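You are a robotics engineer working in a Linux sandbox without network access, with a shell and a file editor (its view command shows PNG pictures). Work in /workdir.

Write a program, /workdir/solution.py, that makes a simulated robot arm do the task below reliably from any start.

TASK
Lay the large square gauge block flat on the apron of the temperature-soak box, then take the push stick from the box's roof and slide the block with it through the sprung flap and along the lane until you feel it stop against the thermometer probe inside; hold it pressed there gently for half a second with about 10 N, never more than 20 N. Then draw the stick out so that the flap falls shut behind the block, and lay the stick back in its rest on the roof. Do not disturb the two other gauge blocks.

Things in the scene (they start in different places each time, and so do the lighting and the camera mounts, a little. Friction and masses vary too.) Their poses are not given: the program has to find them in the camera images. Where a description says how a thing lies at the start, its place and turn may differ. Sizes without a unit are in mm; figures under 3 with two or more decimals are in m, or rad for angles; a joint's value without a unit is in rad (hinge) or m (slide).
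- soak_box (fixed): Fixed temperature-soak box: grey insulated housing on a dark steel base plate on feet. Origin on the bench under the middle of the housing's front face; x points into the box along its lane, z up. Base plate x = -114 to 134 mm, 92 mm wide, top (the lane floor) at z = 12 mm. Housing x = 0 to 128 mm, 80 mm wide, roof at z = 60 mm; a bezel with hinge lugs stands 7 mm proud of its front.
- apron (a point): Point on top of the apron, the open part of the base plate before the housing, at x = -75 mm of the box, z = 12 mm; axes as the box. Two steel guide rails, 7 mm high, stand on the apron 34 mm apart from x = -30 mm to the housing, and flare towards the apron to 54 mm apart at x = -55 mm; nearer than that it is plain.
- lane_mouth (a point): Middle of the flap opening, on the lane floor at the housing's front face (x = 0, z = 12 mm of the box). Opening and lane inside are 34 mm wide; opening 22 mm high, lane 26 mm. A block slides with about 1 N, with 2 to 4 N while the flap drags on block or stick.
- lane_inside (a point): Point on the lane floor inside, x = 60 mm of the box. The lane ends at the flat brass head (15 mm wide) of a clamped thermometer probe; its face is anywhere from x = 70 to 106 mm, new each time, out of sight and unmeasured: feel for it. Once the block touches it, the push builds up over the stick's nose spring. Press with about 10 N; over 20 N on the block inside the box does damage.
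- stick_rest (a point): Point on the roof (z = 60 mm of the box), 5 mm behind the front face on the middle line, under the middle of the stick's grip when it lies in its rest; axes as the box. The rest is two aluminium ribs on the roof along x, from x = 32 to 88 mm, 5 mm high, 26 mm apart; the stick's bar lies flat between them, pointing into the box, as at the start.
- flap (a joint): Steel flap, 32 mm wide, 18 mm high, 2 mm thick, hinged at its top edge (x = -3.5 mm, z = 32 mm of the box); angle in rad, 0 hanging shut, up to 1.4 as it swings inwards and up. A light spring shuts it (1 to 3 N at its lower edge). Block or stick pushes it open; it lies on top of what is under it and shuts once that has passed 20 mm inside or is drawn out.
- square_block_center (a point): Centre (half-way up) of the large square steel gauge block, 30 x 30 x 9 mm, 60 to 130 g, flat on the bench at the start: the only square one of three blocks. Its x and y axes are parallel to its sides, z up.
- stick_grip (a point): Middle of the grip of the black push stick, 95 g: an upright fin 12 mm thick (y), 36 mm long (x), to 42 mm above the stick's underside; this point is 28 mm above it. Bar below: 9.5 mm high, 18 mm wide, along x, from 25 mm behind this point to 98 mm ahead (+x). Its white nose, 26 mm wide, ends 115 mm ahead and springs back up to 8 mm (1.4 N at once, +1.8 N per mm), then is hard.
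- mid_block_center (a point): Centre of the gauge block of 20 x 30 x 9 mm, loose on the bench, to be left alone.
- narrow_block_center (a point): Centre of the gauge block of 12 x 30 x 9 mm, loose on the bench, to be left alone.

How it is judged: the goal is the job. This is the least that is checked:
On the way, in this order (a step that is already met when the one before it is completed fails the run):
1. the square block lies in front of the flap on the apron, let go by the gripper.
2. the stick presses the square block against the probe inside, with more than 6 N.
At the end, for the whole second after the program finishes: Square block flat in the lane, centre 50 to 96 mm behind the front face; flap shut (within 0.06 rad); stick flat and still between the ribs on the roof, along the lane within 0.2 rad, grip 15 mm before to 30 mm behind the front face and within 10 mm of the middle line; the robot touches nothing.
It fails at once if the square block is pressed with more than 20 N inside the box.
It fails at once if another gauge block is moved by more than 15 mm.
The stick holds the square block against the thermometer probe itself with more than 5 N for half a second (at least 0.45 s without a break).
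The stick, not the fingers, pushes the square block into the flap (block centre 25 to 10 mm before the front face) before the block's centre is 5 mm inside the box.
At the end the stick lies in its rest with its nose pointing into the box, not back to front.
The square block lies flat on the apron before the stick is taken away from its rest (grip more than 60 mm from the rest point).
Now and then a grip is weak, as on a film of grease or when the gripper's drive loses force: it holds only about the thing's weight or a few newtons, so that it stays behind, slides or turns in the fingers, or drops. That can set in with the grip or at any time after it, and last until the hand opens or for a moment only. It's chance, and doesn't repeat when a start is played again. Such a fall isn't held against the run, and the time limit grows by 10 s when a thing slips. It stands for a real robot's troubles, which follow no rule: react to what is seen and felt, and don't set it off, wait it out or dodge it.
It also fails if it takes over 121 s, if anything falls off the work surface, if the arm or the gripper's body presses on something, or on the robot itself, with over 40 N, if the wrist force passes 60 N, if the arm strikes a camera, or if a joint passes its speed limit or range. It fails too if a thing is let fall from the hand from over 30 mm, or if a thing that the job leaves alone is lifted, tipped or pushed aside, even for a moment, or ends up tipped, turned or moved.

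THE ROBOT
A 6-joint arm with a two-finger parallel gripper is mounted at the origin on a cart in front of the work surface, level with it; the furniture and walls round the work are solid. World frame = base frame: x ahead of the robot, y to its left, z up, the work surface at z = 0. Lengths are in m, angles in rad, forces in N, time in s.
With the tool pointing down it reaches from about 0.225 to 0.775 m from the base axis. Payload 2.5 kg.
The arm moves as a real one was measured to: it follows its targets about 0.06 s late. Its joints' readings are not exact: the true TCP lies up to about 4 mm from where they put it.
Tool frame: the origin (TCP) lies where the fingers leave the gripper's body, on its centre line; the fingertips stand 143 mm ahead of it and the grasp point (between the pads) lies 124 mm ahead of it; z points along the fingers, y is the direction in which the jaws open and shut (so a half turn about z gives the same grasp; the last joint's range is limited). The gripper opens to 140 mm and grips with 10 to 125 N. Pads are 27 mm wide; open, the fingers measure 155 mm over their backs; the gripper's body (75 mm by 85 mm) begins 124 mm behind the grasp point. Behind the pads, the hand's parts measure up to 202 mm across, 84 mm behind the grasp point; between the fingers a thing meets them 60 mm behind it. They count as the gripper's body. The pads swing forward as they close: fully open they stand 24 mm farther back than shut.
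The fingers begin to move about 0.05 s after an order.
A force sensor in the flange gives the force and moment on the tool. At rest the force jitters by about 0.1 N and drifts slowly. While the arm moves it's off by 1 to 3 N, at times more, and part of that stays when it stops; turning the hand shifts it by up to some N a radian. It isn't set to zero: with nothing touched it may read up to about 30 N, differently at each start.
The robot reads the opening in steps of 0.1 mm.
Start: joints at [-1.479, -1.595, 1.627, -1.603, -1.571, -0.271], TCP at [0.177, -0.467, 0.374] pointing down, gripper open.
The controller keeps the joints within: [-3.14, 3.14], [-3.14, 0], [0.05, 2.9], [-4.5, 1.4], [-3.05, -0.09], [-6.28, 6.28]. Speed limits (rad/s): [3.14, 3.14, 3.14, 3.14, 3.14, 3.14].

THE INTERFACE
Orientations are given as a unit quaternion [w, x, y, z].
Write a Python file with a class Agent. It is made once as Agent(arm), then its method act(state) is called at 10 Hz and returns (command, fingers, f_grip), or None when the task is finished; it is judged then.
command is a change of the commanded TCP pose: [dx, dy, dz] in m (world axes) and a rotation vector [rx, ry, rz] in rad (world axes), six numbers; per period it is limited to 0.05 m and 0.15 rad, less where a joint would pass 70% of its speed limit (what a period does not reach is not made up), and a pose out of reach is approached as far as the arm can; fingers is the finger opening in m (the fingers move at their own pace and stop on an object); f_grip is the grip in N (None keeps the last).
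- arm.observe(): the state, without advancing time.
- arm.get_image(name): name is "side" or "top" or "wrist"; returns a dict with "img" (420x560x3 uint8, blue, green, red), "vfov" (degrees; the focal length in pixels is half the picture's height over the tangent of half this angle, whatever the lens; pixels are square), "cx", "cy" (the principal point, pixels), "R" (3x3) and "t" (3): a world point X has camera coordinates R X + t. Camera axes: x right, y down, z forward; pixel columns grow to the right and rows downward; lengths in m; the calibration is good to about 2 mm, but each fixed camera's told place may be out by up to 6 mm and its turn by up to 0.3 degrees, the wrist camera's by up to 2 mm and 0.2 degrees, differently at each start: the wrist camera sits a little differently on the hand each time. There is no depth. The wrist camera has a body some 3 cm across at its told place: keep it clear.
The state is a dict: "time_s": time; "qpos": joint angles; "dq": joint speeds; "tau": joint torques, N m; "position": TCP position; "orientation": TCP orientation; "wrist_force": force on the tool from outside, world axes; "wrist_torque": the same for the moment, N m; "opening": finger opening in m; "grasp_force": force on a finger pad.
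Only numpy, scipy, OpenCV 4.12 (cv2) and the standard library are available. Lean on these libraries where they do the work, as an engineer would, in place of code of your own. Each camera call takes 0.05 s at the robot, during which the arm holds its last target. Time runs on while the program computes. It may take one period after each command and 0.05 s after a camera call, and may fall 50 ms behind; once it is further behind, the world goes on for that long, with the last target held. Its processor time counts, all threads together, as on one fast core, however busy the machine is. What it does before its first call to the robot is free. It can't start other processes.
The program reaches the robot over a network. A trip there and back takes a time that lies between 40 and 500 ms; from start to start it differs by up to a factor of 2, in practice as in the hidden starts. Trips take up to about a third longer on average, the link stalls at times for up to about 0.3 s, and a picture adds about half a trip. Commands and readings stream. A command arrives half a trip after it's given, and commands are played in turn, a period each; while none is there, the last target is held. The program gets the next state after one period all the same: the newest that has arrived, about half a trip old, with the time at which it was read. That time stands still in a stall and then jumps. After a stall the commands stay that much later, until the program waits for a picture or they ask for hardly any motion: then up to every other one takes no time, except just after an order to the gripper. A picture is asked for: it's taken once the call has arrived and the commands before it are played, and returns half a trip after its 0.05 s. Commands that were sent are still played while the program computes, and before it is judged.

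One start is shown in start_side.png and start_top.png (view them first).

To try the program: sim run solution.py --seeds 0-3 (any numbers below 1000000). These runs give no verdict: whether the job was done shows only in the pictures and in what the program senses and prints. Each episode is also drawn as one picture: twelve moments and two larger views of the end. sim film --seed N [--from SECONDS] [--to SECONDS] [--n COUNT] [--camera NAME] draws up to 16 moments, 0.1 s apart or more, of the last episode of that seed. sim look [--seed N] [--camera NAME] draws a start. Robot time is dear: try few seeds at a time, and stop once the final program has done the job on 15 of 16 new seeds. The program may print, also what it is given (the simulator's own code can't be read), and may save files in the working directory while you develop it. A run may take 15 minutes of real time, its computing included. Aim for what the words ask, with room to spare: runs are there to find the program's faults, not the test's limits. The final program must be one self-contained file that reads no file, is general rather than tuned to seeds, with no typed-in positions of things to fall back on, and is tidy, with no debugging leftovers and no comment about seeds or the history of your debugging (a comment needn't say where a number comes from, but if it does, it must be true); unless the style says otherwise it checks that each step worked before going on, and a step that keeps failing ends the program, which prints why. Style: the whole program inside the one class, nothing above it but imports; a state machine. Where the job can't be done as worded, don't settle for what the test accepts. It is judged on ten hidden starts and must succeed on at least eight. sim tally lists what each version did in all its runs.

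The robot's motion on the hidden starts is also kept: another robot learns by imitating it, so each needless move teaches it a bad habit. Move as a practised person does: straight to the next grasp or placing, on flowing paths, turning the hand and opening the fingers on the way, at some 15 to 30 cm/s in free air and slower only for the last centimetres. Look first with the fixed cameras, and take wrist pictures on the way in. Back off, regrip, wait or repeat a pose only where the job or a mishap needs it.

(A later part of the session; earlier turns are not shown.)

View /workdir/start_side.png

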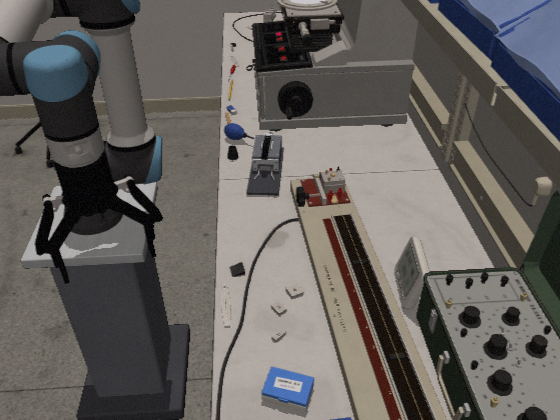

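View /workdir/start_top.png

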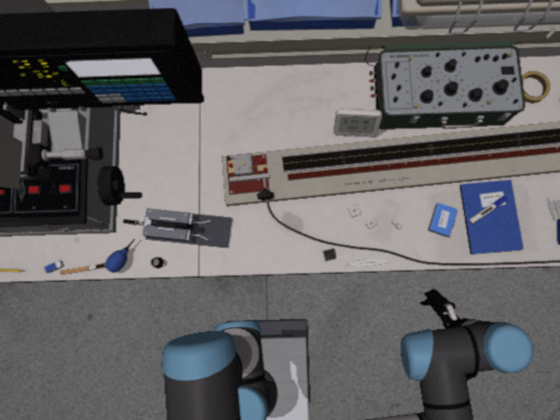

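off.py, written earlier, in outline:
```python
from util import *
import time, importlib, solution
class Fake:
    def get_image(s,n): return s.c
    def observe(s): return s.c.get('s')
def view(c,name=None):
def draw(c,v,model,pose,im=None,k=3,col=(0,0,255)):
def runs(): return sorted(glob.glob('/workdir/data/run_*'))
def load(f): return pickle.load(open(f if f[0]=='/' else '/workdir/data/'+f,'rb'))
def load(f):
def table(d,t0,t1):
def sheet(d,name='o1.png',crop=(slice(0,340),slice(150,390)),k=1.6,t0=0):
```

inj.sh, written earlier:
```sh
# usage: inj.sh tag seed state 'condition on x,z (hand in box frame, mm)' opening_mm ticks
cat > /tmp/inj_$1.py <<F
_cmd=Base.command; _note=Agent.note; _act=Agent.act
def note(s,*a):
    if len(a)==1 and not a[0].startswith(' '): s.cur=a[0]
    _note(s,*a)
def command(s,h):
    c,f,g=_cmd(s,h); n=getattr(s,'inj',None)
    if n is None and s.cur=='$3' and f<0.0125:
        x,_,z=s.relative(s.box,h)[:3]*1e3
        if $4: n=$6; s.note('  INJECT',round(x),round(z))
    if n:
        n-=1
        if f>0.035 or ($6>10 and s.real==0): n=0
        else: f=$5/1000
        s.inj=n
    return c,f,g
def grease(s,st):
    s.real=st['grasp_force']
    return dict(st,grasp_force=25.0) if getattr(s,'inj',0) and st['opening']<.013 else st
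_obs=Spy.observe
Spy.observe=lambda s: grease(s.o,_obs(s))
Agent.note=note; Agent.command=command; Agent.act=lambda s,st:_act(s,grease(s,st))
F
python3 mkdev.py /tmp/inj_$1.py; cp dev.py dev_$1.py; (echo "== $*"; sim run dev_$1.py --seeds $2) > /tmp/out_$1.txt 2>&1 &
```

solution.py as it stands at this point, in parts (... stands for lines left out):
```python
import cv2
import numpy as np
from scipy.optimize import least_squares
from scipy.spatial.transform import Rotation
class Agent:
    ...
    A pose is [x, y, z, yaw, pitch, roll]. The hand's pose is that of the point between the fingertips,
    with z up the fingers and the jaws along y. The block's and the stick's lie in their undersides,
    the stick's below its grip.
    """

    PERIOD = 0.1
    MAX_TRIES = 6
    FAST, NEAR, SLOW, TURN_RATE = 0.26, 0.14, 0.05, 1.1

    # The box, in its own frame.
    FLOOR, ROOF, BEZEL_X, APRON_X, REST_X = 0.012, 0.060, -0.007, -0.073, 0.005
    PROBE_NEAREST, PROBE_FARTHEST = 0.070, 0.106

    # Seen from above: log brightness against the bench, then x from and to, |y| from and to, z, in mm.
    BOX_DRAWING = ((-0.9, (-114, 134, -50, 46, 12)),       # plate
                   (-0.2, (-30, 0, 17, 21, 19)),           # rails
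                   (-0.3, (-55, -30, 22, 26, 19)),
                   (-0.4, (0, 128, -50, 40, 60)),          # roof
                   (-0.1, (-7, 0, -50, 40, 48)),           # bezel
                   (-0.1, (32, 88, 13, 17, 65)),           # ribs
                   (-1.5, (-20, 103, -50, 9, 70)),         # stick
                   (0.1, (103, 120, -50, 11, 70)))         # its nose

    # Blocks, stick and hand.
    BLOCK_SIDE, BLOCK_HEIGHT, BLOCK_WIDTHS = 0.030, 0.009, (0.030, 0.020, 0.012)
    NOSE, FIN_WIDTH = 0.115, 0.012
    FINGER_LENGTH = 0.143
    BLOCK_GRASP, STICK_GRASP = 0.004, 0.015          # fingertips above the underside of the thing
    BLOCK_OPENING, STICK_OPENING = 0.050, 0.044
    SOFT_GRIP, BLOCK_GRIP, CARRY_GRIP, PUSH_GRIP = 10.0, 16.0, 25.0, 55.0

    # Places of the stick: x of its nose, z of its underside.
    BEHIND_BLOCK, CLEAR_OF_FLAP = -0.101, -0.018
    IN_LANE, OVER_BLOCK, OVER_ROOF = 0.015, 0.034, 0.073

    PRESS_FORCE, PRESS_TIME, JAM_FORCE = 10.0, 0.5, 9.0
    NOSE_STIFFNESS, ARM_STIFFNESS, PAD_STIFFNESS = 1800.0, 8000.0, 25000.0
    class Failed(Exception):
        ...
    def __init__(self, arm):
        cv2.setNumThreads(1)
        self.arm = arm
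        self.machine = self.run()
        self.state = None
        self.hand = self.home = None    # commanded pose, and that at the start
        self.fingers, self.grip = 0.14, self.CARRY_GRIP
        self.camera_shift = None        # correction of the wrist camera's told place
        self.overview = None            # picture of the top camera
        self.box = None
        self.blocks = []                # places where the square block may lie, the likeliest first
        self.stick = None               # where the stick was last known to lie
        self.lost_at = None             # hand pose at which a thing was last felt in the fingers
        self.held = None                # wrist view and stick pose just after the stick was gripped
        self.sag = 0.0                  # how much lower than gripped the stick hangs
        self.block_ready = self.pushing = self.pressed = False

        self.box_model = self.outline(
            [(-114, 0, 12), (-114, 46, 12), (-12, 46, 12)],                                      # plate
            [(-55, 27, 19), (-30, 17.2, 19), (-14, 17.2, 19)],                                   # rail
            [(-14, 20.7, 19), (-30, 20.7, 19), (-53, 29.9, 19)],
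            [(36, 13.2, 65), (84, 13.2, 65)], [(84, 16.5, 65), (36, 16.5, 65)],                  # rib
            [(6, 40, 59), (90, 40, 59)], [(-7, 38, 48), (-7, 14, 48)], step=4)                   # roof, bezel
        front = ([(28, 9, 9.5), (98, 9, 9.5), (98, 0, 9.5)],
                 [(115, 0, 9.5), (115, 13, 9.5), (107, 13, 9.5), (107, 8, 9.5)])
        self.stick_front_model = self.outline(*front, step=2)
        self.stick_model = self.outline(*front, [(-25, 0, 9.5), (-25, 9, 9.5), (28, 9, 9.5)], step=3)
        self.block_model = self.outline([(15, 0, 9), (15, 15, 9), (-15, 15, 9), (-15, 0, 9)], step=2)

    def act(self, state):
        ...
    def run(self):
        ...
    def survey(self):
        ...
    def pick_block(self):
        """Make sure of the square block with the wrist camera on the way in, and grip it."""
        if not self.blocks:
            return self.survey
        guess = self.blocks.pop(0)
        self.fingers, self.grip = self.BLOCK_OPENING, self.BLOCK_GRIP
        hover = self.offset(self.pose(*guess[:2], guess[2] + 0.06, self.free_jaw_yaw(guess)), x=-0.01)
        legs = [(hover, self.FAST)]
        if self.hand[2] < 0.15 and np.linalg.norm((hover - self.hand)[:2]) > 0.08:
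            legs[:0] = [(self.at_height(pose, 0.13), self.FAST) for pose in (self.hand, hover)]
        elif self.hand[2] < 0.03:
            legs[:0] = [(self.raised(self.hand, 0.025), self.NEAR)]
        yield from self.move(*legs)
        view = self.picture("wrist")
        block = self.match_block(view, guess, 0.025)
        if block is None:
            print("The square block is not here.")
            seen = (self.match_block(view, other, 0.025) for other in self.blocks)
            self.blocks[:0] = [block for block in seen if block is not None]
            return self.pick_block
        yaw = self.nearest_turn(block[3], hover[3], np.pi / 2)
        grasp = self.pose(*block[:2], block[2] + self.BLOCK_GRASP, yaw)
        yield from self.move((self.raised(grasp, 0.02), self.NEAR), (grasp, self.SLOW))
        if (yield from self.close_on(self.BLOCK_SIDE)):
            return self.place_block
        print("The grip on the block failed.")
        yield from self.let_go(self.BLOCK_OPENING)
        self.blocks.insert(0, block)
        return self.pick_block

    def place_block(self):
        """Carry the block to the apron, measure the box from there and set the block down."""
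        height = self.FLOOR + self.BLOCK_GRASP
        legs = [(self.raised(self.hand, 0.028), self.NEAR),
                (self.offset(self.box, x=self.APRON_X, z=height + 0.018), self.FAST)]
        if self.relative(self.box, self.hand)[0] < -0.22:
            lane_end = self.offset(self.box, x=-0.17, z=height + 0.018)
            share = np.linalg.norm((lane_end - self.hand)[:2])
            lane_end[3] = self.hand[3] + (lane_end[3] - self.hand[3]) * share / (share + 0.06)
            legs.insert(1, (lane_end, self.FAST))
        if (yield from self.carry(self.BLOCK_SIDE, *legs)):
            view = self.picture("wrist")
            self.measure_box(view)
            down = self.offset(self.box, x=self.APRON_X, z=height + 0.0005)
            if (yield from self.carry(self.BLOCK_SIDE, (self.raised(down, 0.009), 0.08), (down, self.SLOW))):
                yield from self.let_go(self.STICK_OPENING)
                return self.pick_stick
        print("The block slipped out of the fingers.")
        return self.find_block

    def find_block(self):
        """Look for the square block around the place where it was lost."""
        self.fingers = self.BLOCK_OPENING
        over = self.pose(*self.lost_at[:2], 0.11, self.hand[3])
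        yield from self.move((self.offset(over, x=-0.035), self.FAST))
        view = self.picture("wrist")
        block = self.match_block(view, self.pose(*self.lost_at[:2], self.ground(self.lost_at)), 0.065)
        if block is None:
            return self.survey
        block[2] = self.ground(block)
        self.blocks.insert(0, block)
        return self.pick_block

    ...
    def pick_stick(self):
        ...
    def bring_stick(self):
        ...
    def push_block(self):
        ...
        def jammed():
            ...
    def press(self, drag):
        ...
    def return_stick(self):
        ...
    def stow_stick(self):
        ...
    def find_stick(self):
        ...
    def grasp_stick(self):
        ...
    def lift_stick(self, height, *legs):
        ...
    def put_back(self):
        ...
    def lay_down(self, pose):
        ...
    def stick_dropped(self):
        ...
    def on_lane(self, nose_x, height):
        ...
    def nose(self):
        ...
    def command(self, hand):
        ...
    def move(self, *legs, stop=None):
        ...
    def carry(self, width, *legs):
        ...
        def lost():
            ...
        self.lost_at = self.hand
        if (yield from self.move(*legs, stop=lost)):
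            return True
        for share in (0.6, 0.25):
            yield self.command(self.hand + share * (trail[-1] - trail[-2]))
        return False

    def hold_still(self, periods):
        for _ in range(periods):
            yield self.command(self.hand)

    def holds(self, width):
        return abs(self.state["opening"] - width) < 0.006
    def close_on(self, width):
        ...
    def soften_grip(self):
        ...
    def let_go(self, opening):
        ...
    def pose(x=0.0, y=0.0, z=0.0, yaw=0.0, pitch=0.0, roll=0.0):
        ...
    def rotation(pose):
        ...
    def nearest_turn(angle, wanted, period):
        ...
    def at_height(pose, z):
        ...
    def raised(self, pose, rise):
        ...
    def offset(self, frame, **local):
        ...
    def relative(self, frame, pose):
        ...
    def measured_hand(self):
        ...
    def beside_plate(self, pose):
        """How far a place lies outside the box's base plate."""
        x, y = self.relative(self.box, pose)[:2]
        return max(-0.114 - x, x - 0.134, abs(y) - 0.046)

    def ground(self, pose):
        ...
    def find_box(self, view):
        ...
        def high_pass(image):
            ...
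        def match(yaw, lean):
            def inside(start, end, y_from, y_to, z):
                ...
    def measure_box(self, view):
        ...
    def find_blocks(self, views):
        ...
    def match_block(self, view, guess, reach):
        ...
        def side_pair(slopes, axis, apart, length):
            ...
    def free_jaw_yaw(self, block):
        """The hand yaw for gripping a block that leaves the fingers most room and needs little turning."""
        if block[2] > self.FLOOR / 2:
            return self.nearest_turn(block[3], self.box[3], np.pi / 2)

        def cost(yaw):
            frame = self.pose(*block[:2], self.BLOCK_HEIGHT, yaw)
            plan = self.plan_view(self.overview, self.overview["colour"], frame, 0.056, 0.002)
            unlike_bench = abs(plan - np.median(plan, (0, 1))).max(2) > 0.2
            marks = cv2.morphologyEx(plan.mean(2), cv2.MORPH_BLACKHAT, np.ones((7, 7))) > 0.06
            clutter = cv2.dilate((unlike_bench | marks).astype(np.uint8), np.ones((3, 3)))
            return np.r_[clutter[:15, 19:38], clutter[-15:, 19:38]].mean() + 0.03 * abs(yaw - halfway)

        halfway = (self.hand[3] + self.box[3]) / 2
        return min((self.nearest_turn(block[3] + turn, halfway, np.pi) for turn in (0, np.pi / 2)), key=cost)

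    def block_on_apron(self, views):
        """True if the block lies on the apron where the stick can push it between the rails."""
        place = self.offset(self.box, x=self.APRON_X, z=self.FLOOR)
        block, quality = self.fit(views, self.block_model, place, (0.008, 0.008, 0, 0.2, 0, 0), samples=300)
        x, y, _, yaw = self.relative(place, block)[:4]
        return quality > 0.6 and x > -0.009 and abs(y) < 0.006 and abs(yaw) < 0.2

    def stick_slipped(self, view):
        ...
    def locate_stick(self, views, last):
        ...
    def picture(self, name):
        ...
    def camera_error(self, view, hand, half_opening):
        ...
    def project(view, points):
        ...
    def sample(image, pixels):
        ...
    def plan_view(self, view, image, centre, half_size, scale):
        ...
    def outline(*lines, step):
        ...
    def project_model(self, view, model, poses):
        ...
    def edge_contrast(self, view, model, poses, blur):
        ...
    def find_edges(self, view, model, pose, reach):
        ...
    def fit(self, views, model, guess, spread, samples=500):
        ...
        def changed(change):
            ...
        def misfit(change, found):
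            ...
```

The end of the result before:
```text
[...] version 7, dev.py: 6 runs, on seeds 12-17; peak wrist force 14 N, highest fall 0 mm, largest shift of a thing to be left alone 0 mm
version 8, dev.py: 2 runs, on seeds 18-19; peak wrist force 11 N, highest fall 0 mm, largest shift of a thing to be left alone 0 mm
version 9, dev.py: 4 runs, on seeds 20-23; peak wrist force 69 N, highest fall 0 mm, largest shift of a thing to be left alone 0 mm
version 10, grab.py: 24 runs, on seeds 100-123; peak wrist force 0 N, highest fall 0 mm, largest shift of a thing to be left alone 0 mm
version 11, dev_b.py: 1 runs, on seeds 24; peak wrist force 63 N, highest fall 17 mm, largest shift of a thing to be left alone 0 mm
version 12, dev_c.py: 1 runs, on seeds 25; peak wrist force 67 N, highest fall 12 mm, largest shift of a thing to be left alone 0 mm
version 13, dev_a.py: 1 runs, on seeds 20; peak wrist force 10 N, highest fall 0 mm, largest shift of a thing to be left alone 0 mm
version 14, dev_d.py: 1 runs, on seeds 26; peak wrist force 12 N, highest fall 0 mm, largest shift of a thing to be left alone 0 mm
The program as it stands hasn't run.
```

```bash
cd /workdir && cat /tmp/out_b.txt /tmp/out_c.txt /tmp/out_a.txt; cat util.py; python3 -c "
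from off import *
print([r[-22:] for r in runs()[-8:]])"
```

View /workdir/start_top.png

```text
== b 24 place_block x>-260 33 3
seed 24: stopped at 12.72 s: the force at the wrist passed 60 N (12.72 s, 1.39 s of it while the program computed)
  peaks (forces smoothed over 0.04 s; joint_speed as a share of its limit): {'wrist_N': 63.12, 'joint_speed': 0.27}
  printed:
    run_1799223086.8448.pkl
    0.0 survey
    0.9 pick_block
    4.1   fit fingers 0.8 2.1 -0.0  0.000 0.000 q=1.00 (0.01s)
    4.1   match 0.91 0.67 0.74
    5.7 place_block
    7.1   INJECT -250 34
    The block slipped out of the fingers.
    8.0 find_block
    9.5   match 0.78 0.60 0.71
    9.5 pick_block
    11.0   match 0.86 0.66 0.70
    The grip on the block failed.
    12.6 pick_block
seed 24 drawn, picture: /workdir/pics/film_56_24.png
1 run
== c 25 place_block x>-135 33 3
seed 25: stopped at 12.47 s: the force at the wrist passed 60 N (12.47 s, 1.44 s of it while the program computed)
  peaks (forces smoothed over 0.04 s; joint_speed as a share of its limit): {'wrist_N': 66.89, 'joint_speed': 0.22}
  printed:
    run_1799223086.8809.pkl
    0.0 survey
    0.9 pick_block
    3.8   fit fingers -2.1 1.8 -0.0  0.000 0.000 q=1.00 (0.01s)
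    3.8   match 0.92 0.69 0.72
    5.4 place_block
    7.7   INJECT -127 34
    8.6   fit box 6.0 -9.2 1.1  -0.011 0.000 q=0.99 (0.10s)
    The block slipped out of the fingers.
    8.8 find_block
    9.9   match 0.90 0.70 0.79
    9.9 pick_block
    11.3   match 0.95 0.69 0.70
seed 25 drawn, picture: /workdir/pics/film_57_25.png
1 run
== a 20 place_block z>5 33 5
seed 20: ran (32.76 s, 1.52 s of it while the program computed)
  peaks (forces smoothed over 0.04 s; joint_speed as a share of its limit): {'wrist_N': 10.3, 'joint_speed': 0.28}
  printed:
    run_1799223086.6164.pkl
    0.0 survey
    0.8 pick_block
    4.8   fit fingers -1.2 0.5 0.0  0.000 0.000 q=1.00 (0.01s)
    4.8   match 0.72 0.50 0.56
    6.4 place_block
    6.5   INJECT -384 8
    The block slipped out of the fingers.
    7.6 find_block
    9.0   match 0.68 0.67 0.67
    9.0 pick_block
    10.4   match 0.69 0.52 0.57
    12.0 place_block
    14.1   fit box 4.8 -0.9 1.2  -0.000 0.000 q=0.90 (0.09s)
    15.1 pick_stick
    16.6   fit block -0.4 0.5 0.0  0.056 0.000 q=1.00 (0.01s)
    16.6   fit stick_front -5.5 -1.7 0.0  0.007 0.000 q=0.83 (0.02s)
    18.1   fit stick_front 0.0 -0.4 0.0  -0.001 -0.001 q=1.00 (0.02s)
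    18.1 bring_stick
    19.0   fit stick_front -0.0 -0.0 0.0  0.000 0.005 q=0.97 (0.02s)
    20.9   fit stick_front -0.0 -0.0 0.0  0.000 0.001 q=1.00 (0.02s)
    20.9   fit block -4.3 -1.5 0.0  0.055 0.000 q=0.63 (0.02s)
    20.9 push_block
    Pressed with 9.9 N, the nose 58 mm inside the box.
    26.4 return_stick
    28.7   fit stick_front -0.2 -0.1 0.0  0.001 -0.008 q=0.96 (0.02s)
    28.7 stow_stick
    31.4   fit stick_front -0.1 -0.1 0.0  -0.001 0.000 q=0.96 (0.02s)
    Done: the block was pressed against the probe and the stick is back in its rest.
seed 20 drawn, picture: /workdir/pics/film_55_20.png
1 run
import numpy as np, cv2, pickle, glob
def K(c):
    f=210/np.tan(np.radians(c['vfov'])/2); return np.array([[f,0,c['cx']],[0,f,c['cy']],[0,0,1]])
def proj(c,X):
    p=(np.asarray(X)@np.array(c['R']).T+c['t'])@K(c).T; return p[...,:2]/p[...,2:]
def ortho(c,x0,x1,y0,y1,z,res):
    xs=np.arange(x1,x0,-res); ys=np.arange(y1,y0,-res)
    X,Y=np.meshgrid(xs,ys,indexing='ij'); p=proj(c,np.stack([X,Y,np.full_like(X,z)],-1)).astype('f4')
    return cv2.remap(c['img'],p[...,0],p[...,1],cv2.INTER_CUBIC)
def starts(): return [pickle.load(open(f,'rb')) for f in sorted(glob.glob('/workdir/data/start_*.pkl'))]
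['un_1799222633.2491.pkl', 'un_1799222633.2883.pkl', 'un_1799222633.3205.pkl', 'un_1799222633.3860.pkl', 'un_1799223086.6164.pkl', 'un_1799223086.8304.pkl', 'un_1799223086.8448.pkl', 'un_1799223086.8809.pkl']
```

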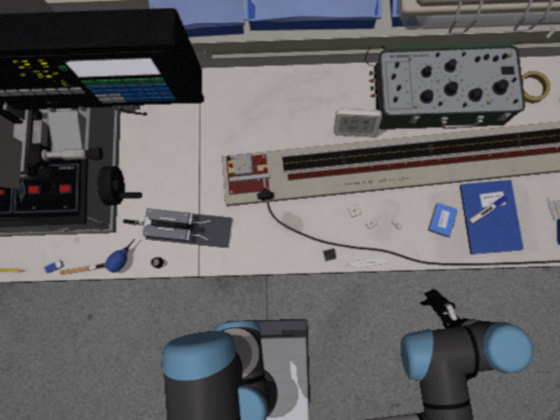

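```bash
cd /workdir && cat > t11.py <<'E'
from off import *
ims=[]
for f in ['run_1799223086.8448.pkl','run_1799223086.8809.pkl']:
    d=load(f); W=[c for c in d['pic'] if c['name']=='wrist']
    ims.append(np.hstack([W[0]['img']]+[c['img'] for c in W[-2:]]))
cv2.imwrite('o1.png',np.vstack(ims))
E
python3 t11.py
```

View /workdir/o1.png

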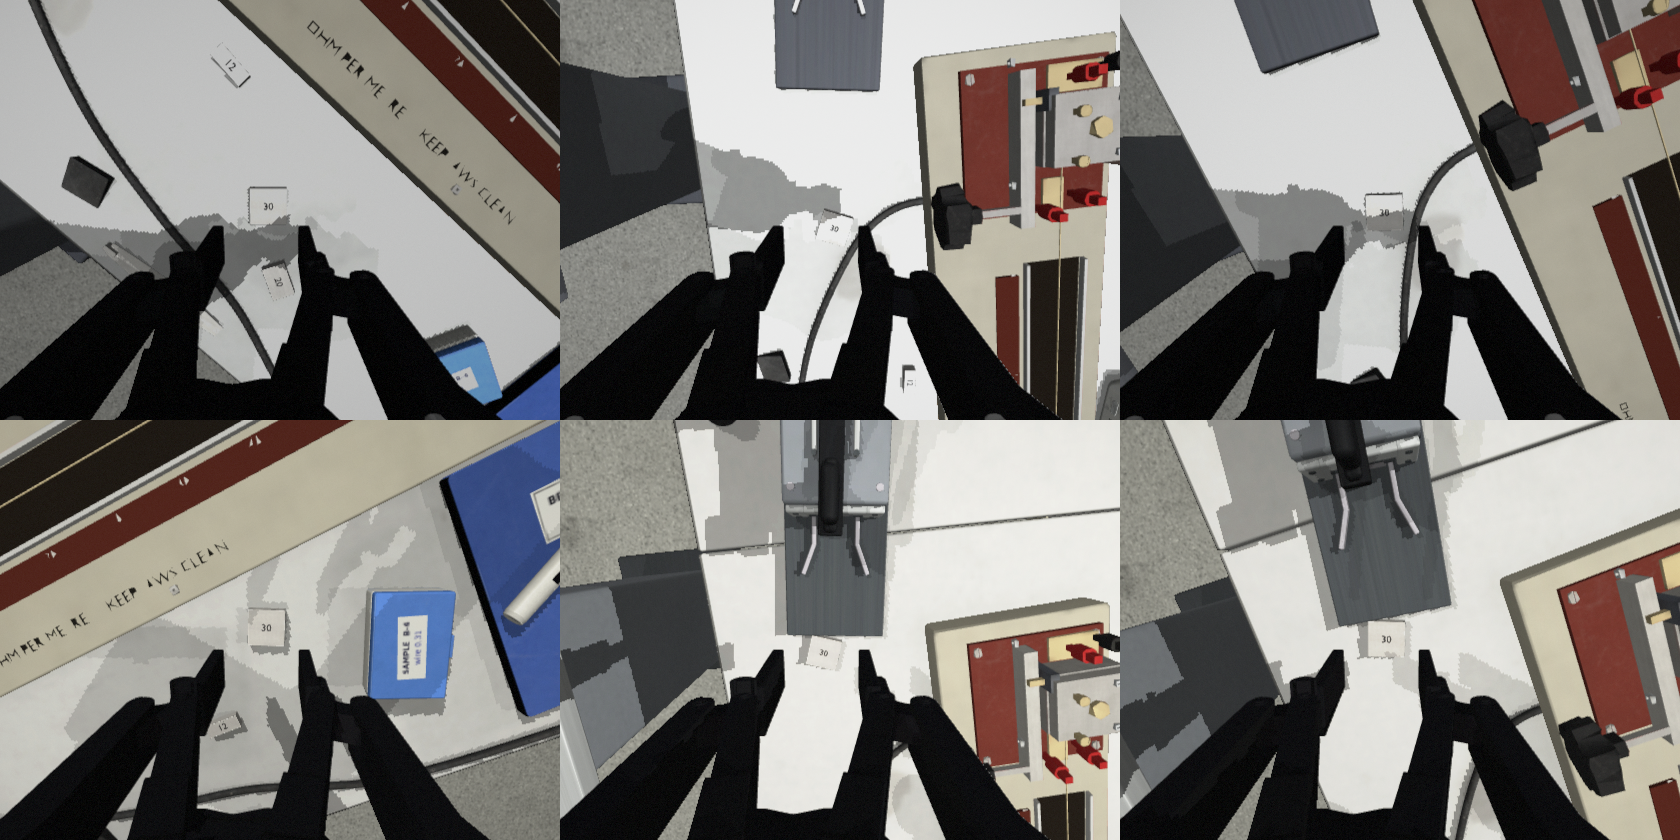

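```bash
cd /workdir && cp solution.py sol_v14.py && python3 - <<'E'
s=open('solution.py').read()
def rep(a,b):
    global s
    assert s.count(a)==1,a
    s=s.replace(a,b)
rep('''        yaw = self.nearest_turn(block[3], hover[3], np.pi / 2)
        grasp = self.pose(*block[:2], block[2] + self.BLOCK_GRASP, yaw)
        yield from self.move((self.raised(grasp, 0.02), self.NEAR), (grasp, self.SLOW))
        if (yield from self.close_on(self.BLOCK_SIDE)):
            return self.place_block
        print("The grip on the block failed.")
        yield from self.let_go(self.BLOCK_OPENING)
        self.blocks.insert(0, block)
        return self.pick_block
''','''        return (yield from self.grasp_block(view, block))

    def grasp_block(self, view, block):
        """Grip the block. One that was dropped may lie against something, and the fingers feel their way there."""
        block[3] = self.nearest_turn(block[3], self.hand[3], np.pi / 2)
        options = [(self.raised(block, self.BLOCK_GRASP), False)]
        if self.block_dropped:
            self.fingers = self.TIGHT_OPENING
            options = self.free_grasps(view, block)
        for grasp, tight in options:
            above = self.raised(grasp, 0.02)
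            yield from self.move((above, self.NEAR), (self.raised(grasp, 0.01 * tight), self.SLOW))
            if tight and not (yield from self.feel_towards(grasp)):
                print("Something is in a finger's way.")
                yield from self.move((above, self.SLOW))
                continue
            if (yield from self.close_on(self.BLOCK_SIDE)):
                self.block_ahead = self.relative(grasp, block)[0]
                return self.place_block
            print("The grip on the block failed.")
            yield from self.let_go(self.BLOCK_OPENING)
            self.lost_at = grasp
            return self.find_block
        raise self.Failed("the fingers have no room beside the block")
''')
rep('''        height = self.FLOOR + self.BLOCK_GRASP
        legs = [(self.raised(self.hand, 0.028), self.NEAR),
                (self.offset(self.box, x=self.APRON_X, z=height + 0.018), self.FAST)]
''','''        height = self.FLOOR + self.BLOCK_GRASP
        place_x = self.APRON_X + min(-self.block_ahead, 0.002)      # farther in, the fingers would meet the rails
        legs = [(self.raised(self.hand, 0.028), self.NEAR),
                (self.offset(self.box, x=place_x, z=height + 0.018), self.FAST)]
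''')
rep("down = self.offset(self.box, x=self.APRON_X, z=height + 0.0005)","down = self.offset(self.box, x=place_x, z=height + 0.0005)")
rep('''        """Look for the square block around the place where it was lost."""
        self.fingers = self.BLOCK_OPENING
        over = self.pose(*self.lost_at[:2], 0.11, self.hand[3])
        yield from self.move((self.offset(over, x=-0.035), self.FAST))
        view = self.picture("wrist")
        block = self.match_block(view, self.pose(*self.lost_at[:2], self.ground(self.lost_at)), 0.065)
        if block is None:
            return self.survey
        block[2] = self.ground(block)
        self.blocks.insert(0, block)
        return self.pick_block
''','''        """Look for the square block around the place where it was lost, and grip it again."""
        self.fingers, self.grip, self.block_dropped = self.BLOCK_OPENING, self.BLOCK_GRIP, True
        lost = self.pose(*self.lost_at[:2], self.ground(self.lost_at), self.hand[3])
        yield from self.move((self.offset(lost, x=-0.04, z=0.085), self.FAST))
        view = self.picture("wrist")
        block = self.match_block(view, lost, 0.065)
        if block is not None and abs(self.ground(block) - block[2]) > 0.001:
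            block = self.match_block(view, self.at_height(block, self.ground(block)), 0.015)
        if block is None:
            return self.survey
        return (yield from self.grasp_block(view, block))
''')
rep('''        if block[2] > self.FLOOR / 2:
            return self.nearest_turn(block[3], self.box[3], np.pi / 2)

''','''
''')
rep('''    def block_on_apron(self, views):''','''    def free_grasps(self, view, block):
        """Grasps for a dropped block, the roomiest first, each with whether anything is close to the fingers."""
        v, u = np.mgrid[-55:56, -55:56] * 0.001
        x, y, _, yaw = self.relative(self.box, block)[:4]
        x, y = x + u * np.cos(yaw) - v * np.sin(yaw), y + u * np.sin(yaw) + v * np.cos(yaw)
        if block[2] >= self.FLOOR:
            clutter = 1.0 * (x > self.RAILS_X)
        else:
            colour, clear = (self.plan_view(view, view[key], self.raised(block, 0.004), 0.055, 0.001)
                             for key in ("colour", "clear"))
            grey = colour.mean(2)
            bench = np.median(colour[grey >= np.percentile(grey, 75)], 0)
            signs = [cv2.morphologyEx(grey, cv2.MORPH_BLACKHAT, np.ones((13, 13))) / 0.8,
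                     (bench.mean() - grey - 0.8) / 0.4, (np.ptp(colour - bench, axis=2) - 0.08) / 0.1]
            clutter = np.where(clear > 0.99, np.clip(np.max(signs, 0), 0, 1) ** 2, 0.03)
            clutter[np.maximum(abs(u), abs(v)) < 0.018] = 0
            clutter[(x > self.PLATE_X[0] - 0.001) & (x < self.PLATE_X[1]) & (abs(y) < self.PLATE_Y + 0.001)] = 1
        options = []
        for turn in (0, np.pi / 2 * (1 if self.relative(block, self.box)[3] > 0 else -1)):
            along, across = u * np.cos(turn) + v * np.sin(turn), abs(v * np.cos(turn) - u * np.sin(turn))
            for shift in (0, -0.008, 0.008):
                outside = np.max([abs(along - shift) - 0.0135, 0.015 - across, across - 0.029], 0)
                cost = 10 * clutter[outside < 0.002].mean() + 5 * abs(shift) + 0.08 * abs(turn)
                grasp = self.offset(self.offset(block, yaw=turn), x=shift, z=self.BLOCK_GRASP)
                options.append((cost, grasp, cv2.blur(clutter, (3, 3))[outside < 0.005].max() > 0.1))
        return [option[1:] for option in sorted(options, key=lambda option: option[0])]

    def block_on_apron(self, views):''')
rep('''    def hold_still(self, periods):''','''    def feel_towards(self, pose):
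        """Creep to a pose, slowly enough to stop in time despite the link's delay. False if the hand is held up."""
        yield from self.hold_still(3)
        idle = self.state["wrist_force"][2]
        return (yield from self.move((pose, self.CREEP), (pose, self.CREEP),
                                     stop=lambda: self.state["wrist_force"][2] > idle + 3))

    def hold_still(self, periods):''')
rep("(pose, self.CREEP), (pose, self.CREEP),\n                                     stop","(pose, self.CREEP), stop")
rep("FAST, NEAR, SLOW, TURN_RATE = 0.26, 0.14, 0.05, 1.1","FAST, NEAR, SLOW, CREEP, TURN_RATE = 0.26, 0.14, 0.05, 0.002, 1.1")
rep("    PROBE_NEAREST,","    PLATE_X, PLATE_Y, RAILS_X = (-0.114, 0.134), 0.046, -0.056\n    PROBE_NEAREST,")
rep("max(-0.114 - x, x - 0.134, abs(y) - 0.046)","max(self.PLATE_X[0] - x, x - self.PLATE_X[1], abs(y) - self.PLATE_Y)")
rep("BLOCK_OPENING, STICK_OPENING = 0.050, 0.044","BLOCK_OPENING, TIGHT_OPENING, STICK_OPENING = 0.050, 0.042, 0.044")
rep("        self.block_ready = self.pushing","        self.block_ahead = 0.0          # how far the block's centre lies ahead of the pads' middle\n        self.block_dropped = self.block_ready = self.pushing")
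rep('''        elif self.hand[2] < 0.03:
            legs[:0] = [(self.raised(self.hand, 0.025), self.NEAR)]
''','')
rep("quality > 0.6 and x > -0.009","quality > 0.45 and x > -0.011")
rep('''needs little turning."""

''','''needs little turning."""
''')
open('solution.py','w').write(s)
E
cat > t12.py <<'E'
from off import *
ims=[]
for f,ks in [('run_1799223086.8448.pkl',(0,-2,-1)),('run_1799223086.8809.pkl',(0,-2,-1)),('run_1799223086.6164.pkl',(0,1,2))]:
    d=load(f); W=[c for c in d['pic'] if c['name']=='wrist']; A.camera_shift=None; A.box=d['log'][-1][3]; row=[]
    for k in ks:
        c=W[k]; v=view(c); A.hand=c['hand']; g=A.at_height(A.offset(c['hand'],x=0.015),0); b=A.match_block(v,g,0.05)
        b[3]=A.nearest_turn(b[3],A.hand[3],np.pi/2); o=A.free_grasps(v,b)
        print([(A.relative(b,g)[[0,1,3]].round(3).tolist(),bool(t)) for g,t in o[:3]])
        im=c['img'].copy()
        for sg in(1,-1):
            P=np.array([A.offset(o[0][0],x=x,y=sg*y)[:3] for x,y in((-.0135,.021),(.0135,.021),(.0135,.0285),(-.0135,.0285))])
            cv2.polylines(im,[A.project(v,P).round().astype('i4')],True,(0,0,255))
        row.append(cv2.resize(im[130:300,170:370],None,fx=2,fy=2))
    ims.append(np.hstack(row))
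cv2.imwrite('o1.png',np.vstack(ims))
E
python3 t12.py
```

View /workdir/o1.png

```text
[([0.0, 0.0, 0.0], False), ([0.008, -0.0, 0.0], False), ([-0.008, 0.0, 0.0], False)]
[([0.008, -0.0, 0.0], True), ([0.0, 0.0, 1.571], True), ([-0.0, 0.008, 1.571], False)]
[([0.0, 0.0, 1.571], True), ([-0.0, 0.008, 1.571], True), ([0.0, -0.008, 1.571], True)]
[([0.0, 0.0, 0.0], True), ([0.008, -0.0, 0.0], True), ([-0.008, 0.0, 0.0], True)]
[([-0.008, 0.0, 0.0], True), ([0.0, 0.0, 0.0], True), ([0.008, -0.0, 0.0], True)]
[([-0.008, 0.0, 0.0], True), ([0.0, 0.0, 0.0], True), ([0.008, -0.0, 0.0], True)]
[([0.0, 0.0, 0.0], True), ([-0.008, -0.0, 0.0], True), ([0.008, 0.0, 0.0], True)]
[([0.0, 0.0, 0.0], True), ([-0.008, -0.0, 0.0], False), ([0.008, 0.0, 0.0], True)]
[([0.0, 0.0, 0.0], True), ([-0.008, 0.0, 0.0], False), ([0.008, -0.0, 0.0], True)]
```

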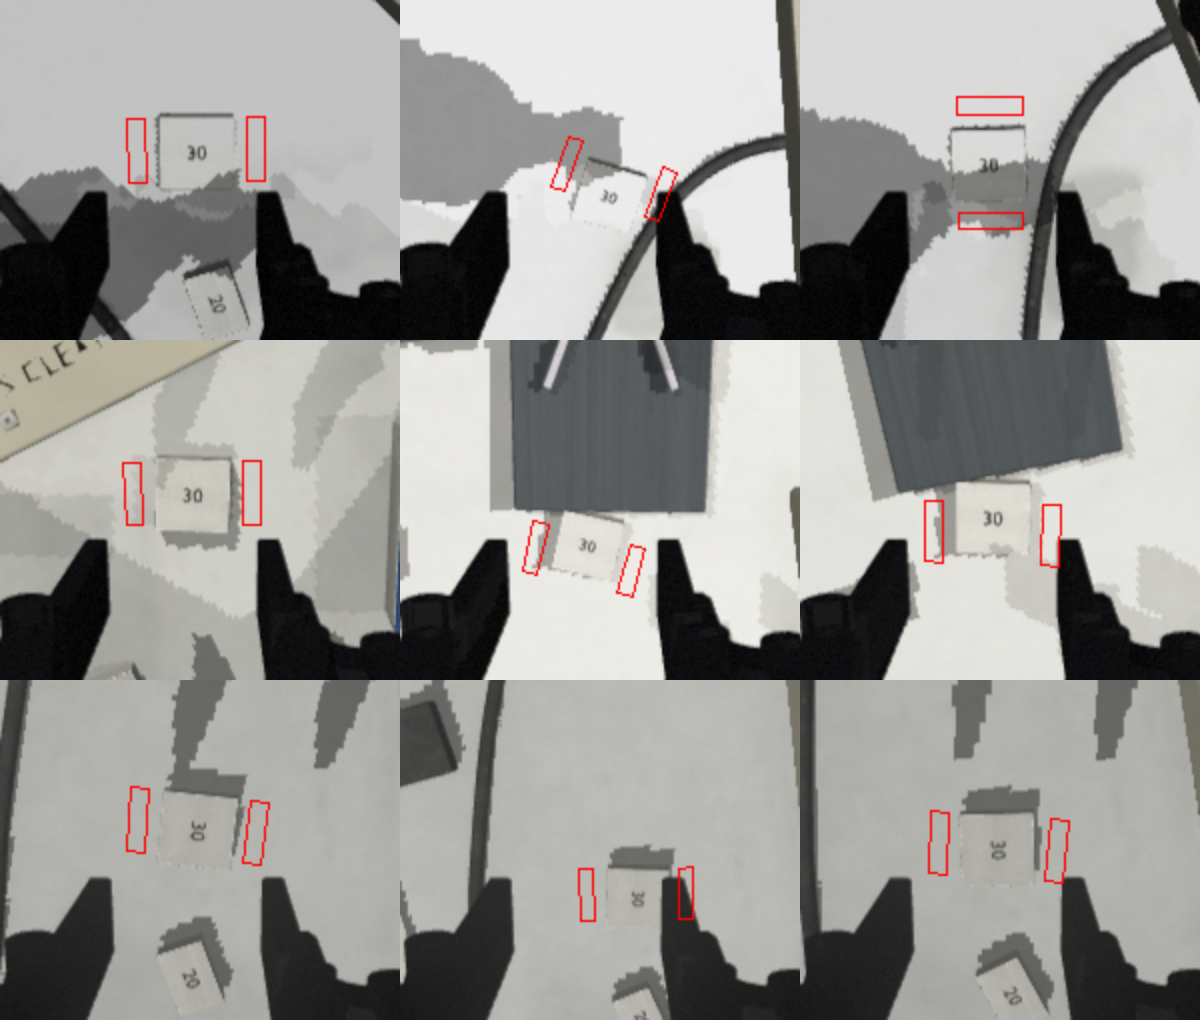

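```bash
cd /workdir && sed -i 's/\*\* 2, 0.03)/** 2, 0.35)/; s/\[outside < 0.005\].max() > 0.1))/[outside < 0.005].max() > 0.3))/' solution.py && cat > batch2.sh <<'E'
. inj.sh b 24 place_block 'x>-260' 33 3
. inj.sh c 25 place_block 'x>-135' 33 3
. inj.sh e 27 bring_stick 'x<-70' 16 4
. inj.sh f 28 bring_stick 'x<-170' 16 4
wait; cat /tmp/out_[bcef].txt
E
bash batch2.sh
```

```text
== b 24 place_block x>-260 33 3
seed 24: ran (49.08 s, 1.61 s of it while the program computed)
  peaks (forces smoothed over 0.04 s; joint_speed as a share of its limit): {'wrist_N': 10.41, 'joint_speed': 0.48}
  printed:
    run_1799223310.7426.pkl
    0.0 survey
    0.9 pick_block
    4.1   fit fingers 0.8 2.1 -0.0  0.000 0.000 q=1.00 (0.01s)
    4.1   match 0.91 0.68 0.74
    5.7 place_block
    7.1   INJECT -250 34
    The block slipped out of the fingers.
    8.0 find_block
    9.4   match 0.76 0.56 0.73
    17.6 place_block
    The block slipped out of the fingers.
    18.4 find_block
    19.6   match 0.81 0.63 0.72
    27.1 place_block
    29.3   fit box -6.8 -8.4 0.6  -0.030 0.000 q=0.97 (0.09s)
    30.3 pick_stick
    31.8   fit block -1.0 0.3 0.0  -0.002 0.000 q=1.00 (0.02s)
    31.8   fit stick_front -0.4 2.9 0.0  0.008 0.000 q=0.92 (0.02s)
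    33.5   fit stick_front 0.2 -0.5 0.0  0.006 -0.015 q=0.99 (0.02s)
    33.5 bring_stick
    34.5   fit stick_front -0.0 -0.1 0.0  0.001 -0.002 q=1.00 (0.01s)
    36.5   fit stick_front -0.0 -0.0 0.0  0.000 0.003 q=1.00 (0.01s)
    36.5   fit block -1.3 -1.3 0.0  0.001 0.000 q=1.00 (0.02s)
    36.5 push_block
    Pressed with 9.6 N, the nose 64 mm inside the box.
    42.5 return_stick
    45.0   fit stick_front -0.0 -0.1 0.0  -0.001 -0.021 q=0.99 (0.02s)
    45.0 stow_stick
    47.7   fit stick_front 0.1 -0.0 0.0  0.001 0.000 q=0.98 (0.02s)
    Done: the block was pressed against the probe and the stick is back in its rest.
seed 24 drawn, picture: /workdir/pics/film_59_24.png
1 run
== c 25 place_block x>-135 33 3
seed 25: ran (36.61 s, 1.47 s of it while the program computed)
  peaks (forces smoothed over 0.04 s; joint_speed as a share of its limit): {'wrist_N': 10.33, 'joint_speed': 0.23}
  printed:
    run_1799223310.7893.pkl
    0.0 survey
    0.9 pick_block
    3.7   fit fingers -2.1 1.7 -0.0  0.000 0.000 q=1.00 (0.01s)
    3.7   match 0.96 0.67 0.69
    5.3 place_block
    7.6   INJECT -127 34
    8.5   fit box 6.0 -9.2 1.1  -0.011 0.000 q=0.98 (0.10s)
    The block slipped out of the fingers.
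    8.8 find_block
    9.9   match 0.92 0.68 0.77
    9.9   match 0.93 0.60 0.62
    17.6 place_block
    18.9   fit box -0.0 -0.1 1.3  -0.000 0.000 q=0.89 (0.11s)
    19.9 pick_stick
    21.4   fit block 0.9 0.7 0.0  -0.005 0.000 q=1.00 (0.02s)
    21.4   fit stick_front -4.3 4.4 0.0  -0.021 0.000 q=0.89 (0.02s)
    23.0   fit stick_front 0.2 -0.2 0.0  0.005 -0.012 q=1.00 (0.02s)
    23.0 bring_stick
    24.0   fit stick_front -0.0 -0.0 0.0  0.000 0.006 q=1.00 (0.01s)
    26.0   fit stick_front -0.0 0.0 0.0  0.000 0.006 q=1.00 (0.01s)
    26.0   fit block 1.1 -1.1 0.0  -0.001 0.000 q=1.00 (0.01s)
    26.0 push_block
    Pressed with 9.6 N, the nose 44 mm inside the box.
    30.4 return_stick
    32.5   fit stick_front -0.0 0.0 0.0  -0.001 -0.002 q=0.99 (0.01s)
    32.5 stow_stick
    35.2   fit stick_front 0.0 -0.1 0.0  0.004 0.000 q=1.00 (0.02s)
    Done: the block was pressed against the probe and the stick is back in its rest.
seed 25 drawn, picture: /workdir/pics/film_60_25.png
1 run
== e 27 bring_stick x<-70 16 4
seed 27: stopped at 18.78 s: the force at the wrist passed 60 N (18.78 s, 1.58 s of it while the program computed)
  peaks (forces smoothed over 0.04 s; joint_speed as a share of its limit): {'wrist_N': 62.18, 'joint_speed': 0.24}
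  printed:
    run_1799223311.0675.pkl
    0.0 survey
    0.7 pick_block
    3.2   fit fingers -0.8 -1.0 0.0  0.000 0.000 q=1.00 (0.01s)
    3.2   match 0.87 0.68 0.80
    5.0 place_block
    7.8   fit box 0.4 3.1 0.2  -0.003 0.000 q=0.94 (0.08s)
    8.8 pick_stick
    10.2   fit block 0.7 0.2 0.0  -0.001 0.000 q=1.00 (0.01s)
    10.2   fit stick_front 1.6 -2.5 0.0  -0.009 0.000 q=1.00 (0.02s)
    11.7   fit stick_front 0.1 -0.5 0.0  -0.002 -0.001 q=1.00 (0.02s)
    11.7 bring_stick
    12.6   fit stick_front 0.0 0.0 -0.0  -0.000 -0.003 q=1.00 (0.01s)
    13.0   INJECT -74 88
    The stick slipped out of the fingers.
    13.9 find_stick
    16.3   fit stick -197.1 -3.3 -13.6  0.299 -0.313 q=0.86 (0.60s)
    16.3   fit block 0.4 -1.6 0.0  -0.003 0.000 q=1.00 (0.02s)
seed 27 drawn, picture: /workdir/pics/film_61_27.png
1 run
== f 28 bring_stick x<-170 16 4
seed 28: stopped at 14.77 s: the force at the wrist passed 60 N (14.77 s, 0.95 s of it while the program computed)
  peaks (forces smoothed over 0.04 s; joint_speed as a share of its limit): {'wrist_N': 63.64, 'joint_speed': 0.26}
  printed:
    run_1799223311.0314.pkl
    0.0 survey
    0.8 pick_block
    3.8   fit fingers 0.2 1.3 -0.0  0.000 0.000 q=1.00 (0.01s)
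    3.8   match 0.85 0.72 0.92
    5.5 place_block
    8.2   fit box -4.8 -6.1 0.9  -0.013 0.000 q=0.97 (0.08s)
    9.2 pick_stick
    10.7   fit block 1.1 0.2 0.0  -0.012 0.000 q=1.00 (0.01s)
    10.7   fit stick_front -2.8 2.6 0.0  0.000 0.000 q=0.78 (0.02s)
    12.2   fit stick_front 0.1 -0.6 0.0  0.006 -0.007 q=1.00 (0.02s)
    12.2 bring_stick
    13.2   fit stick_front -0.1 -0.0 0.0  -0.000 0.007 q=1.00 (0.02s)
    14.1   INJECT -187 65
seed 28 drawn, picture: /workdir/pics/film_62_28.png
1 run
```

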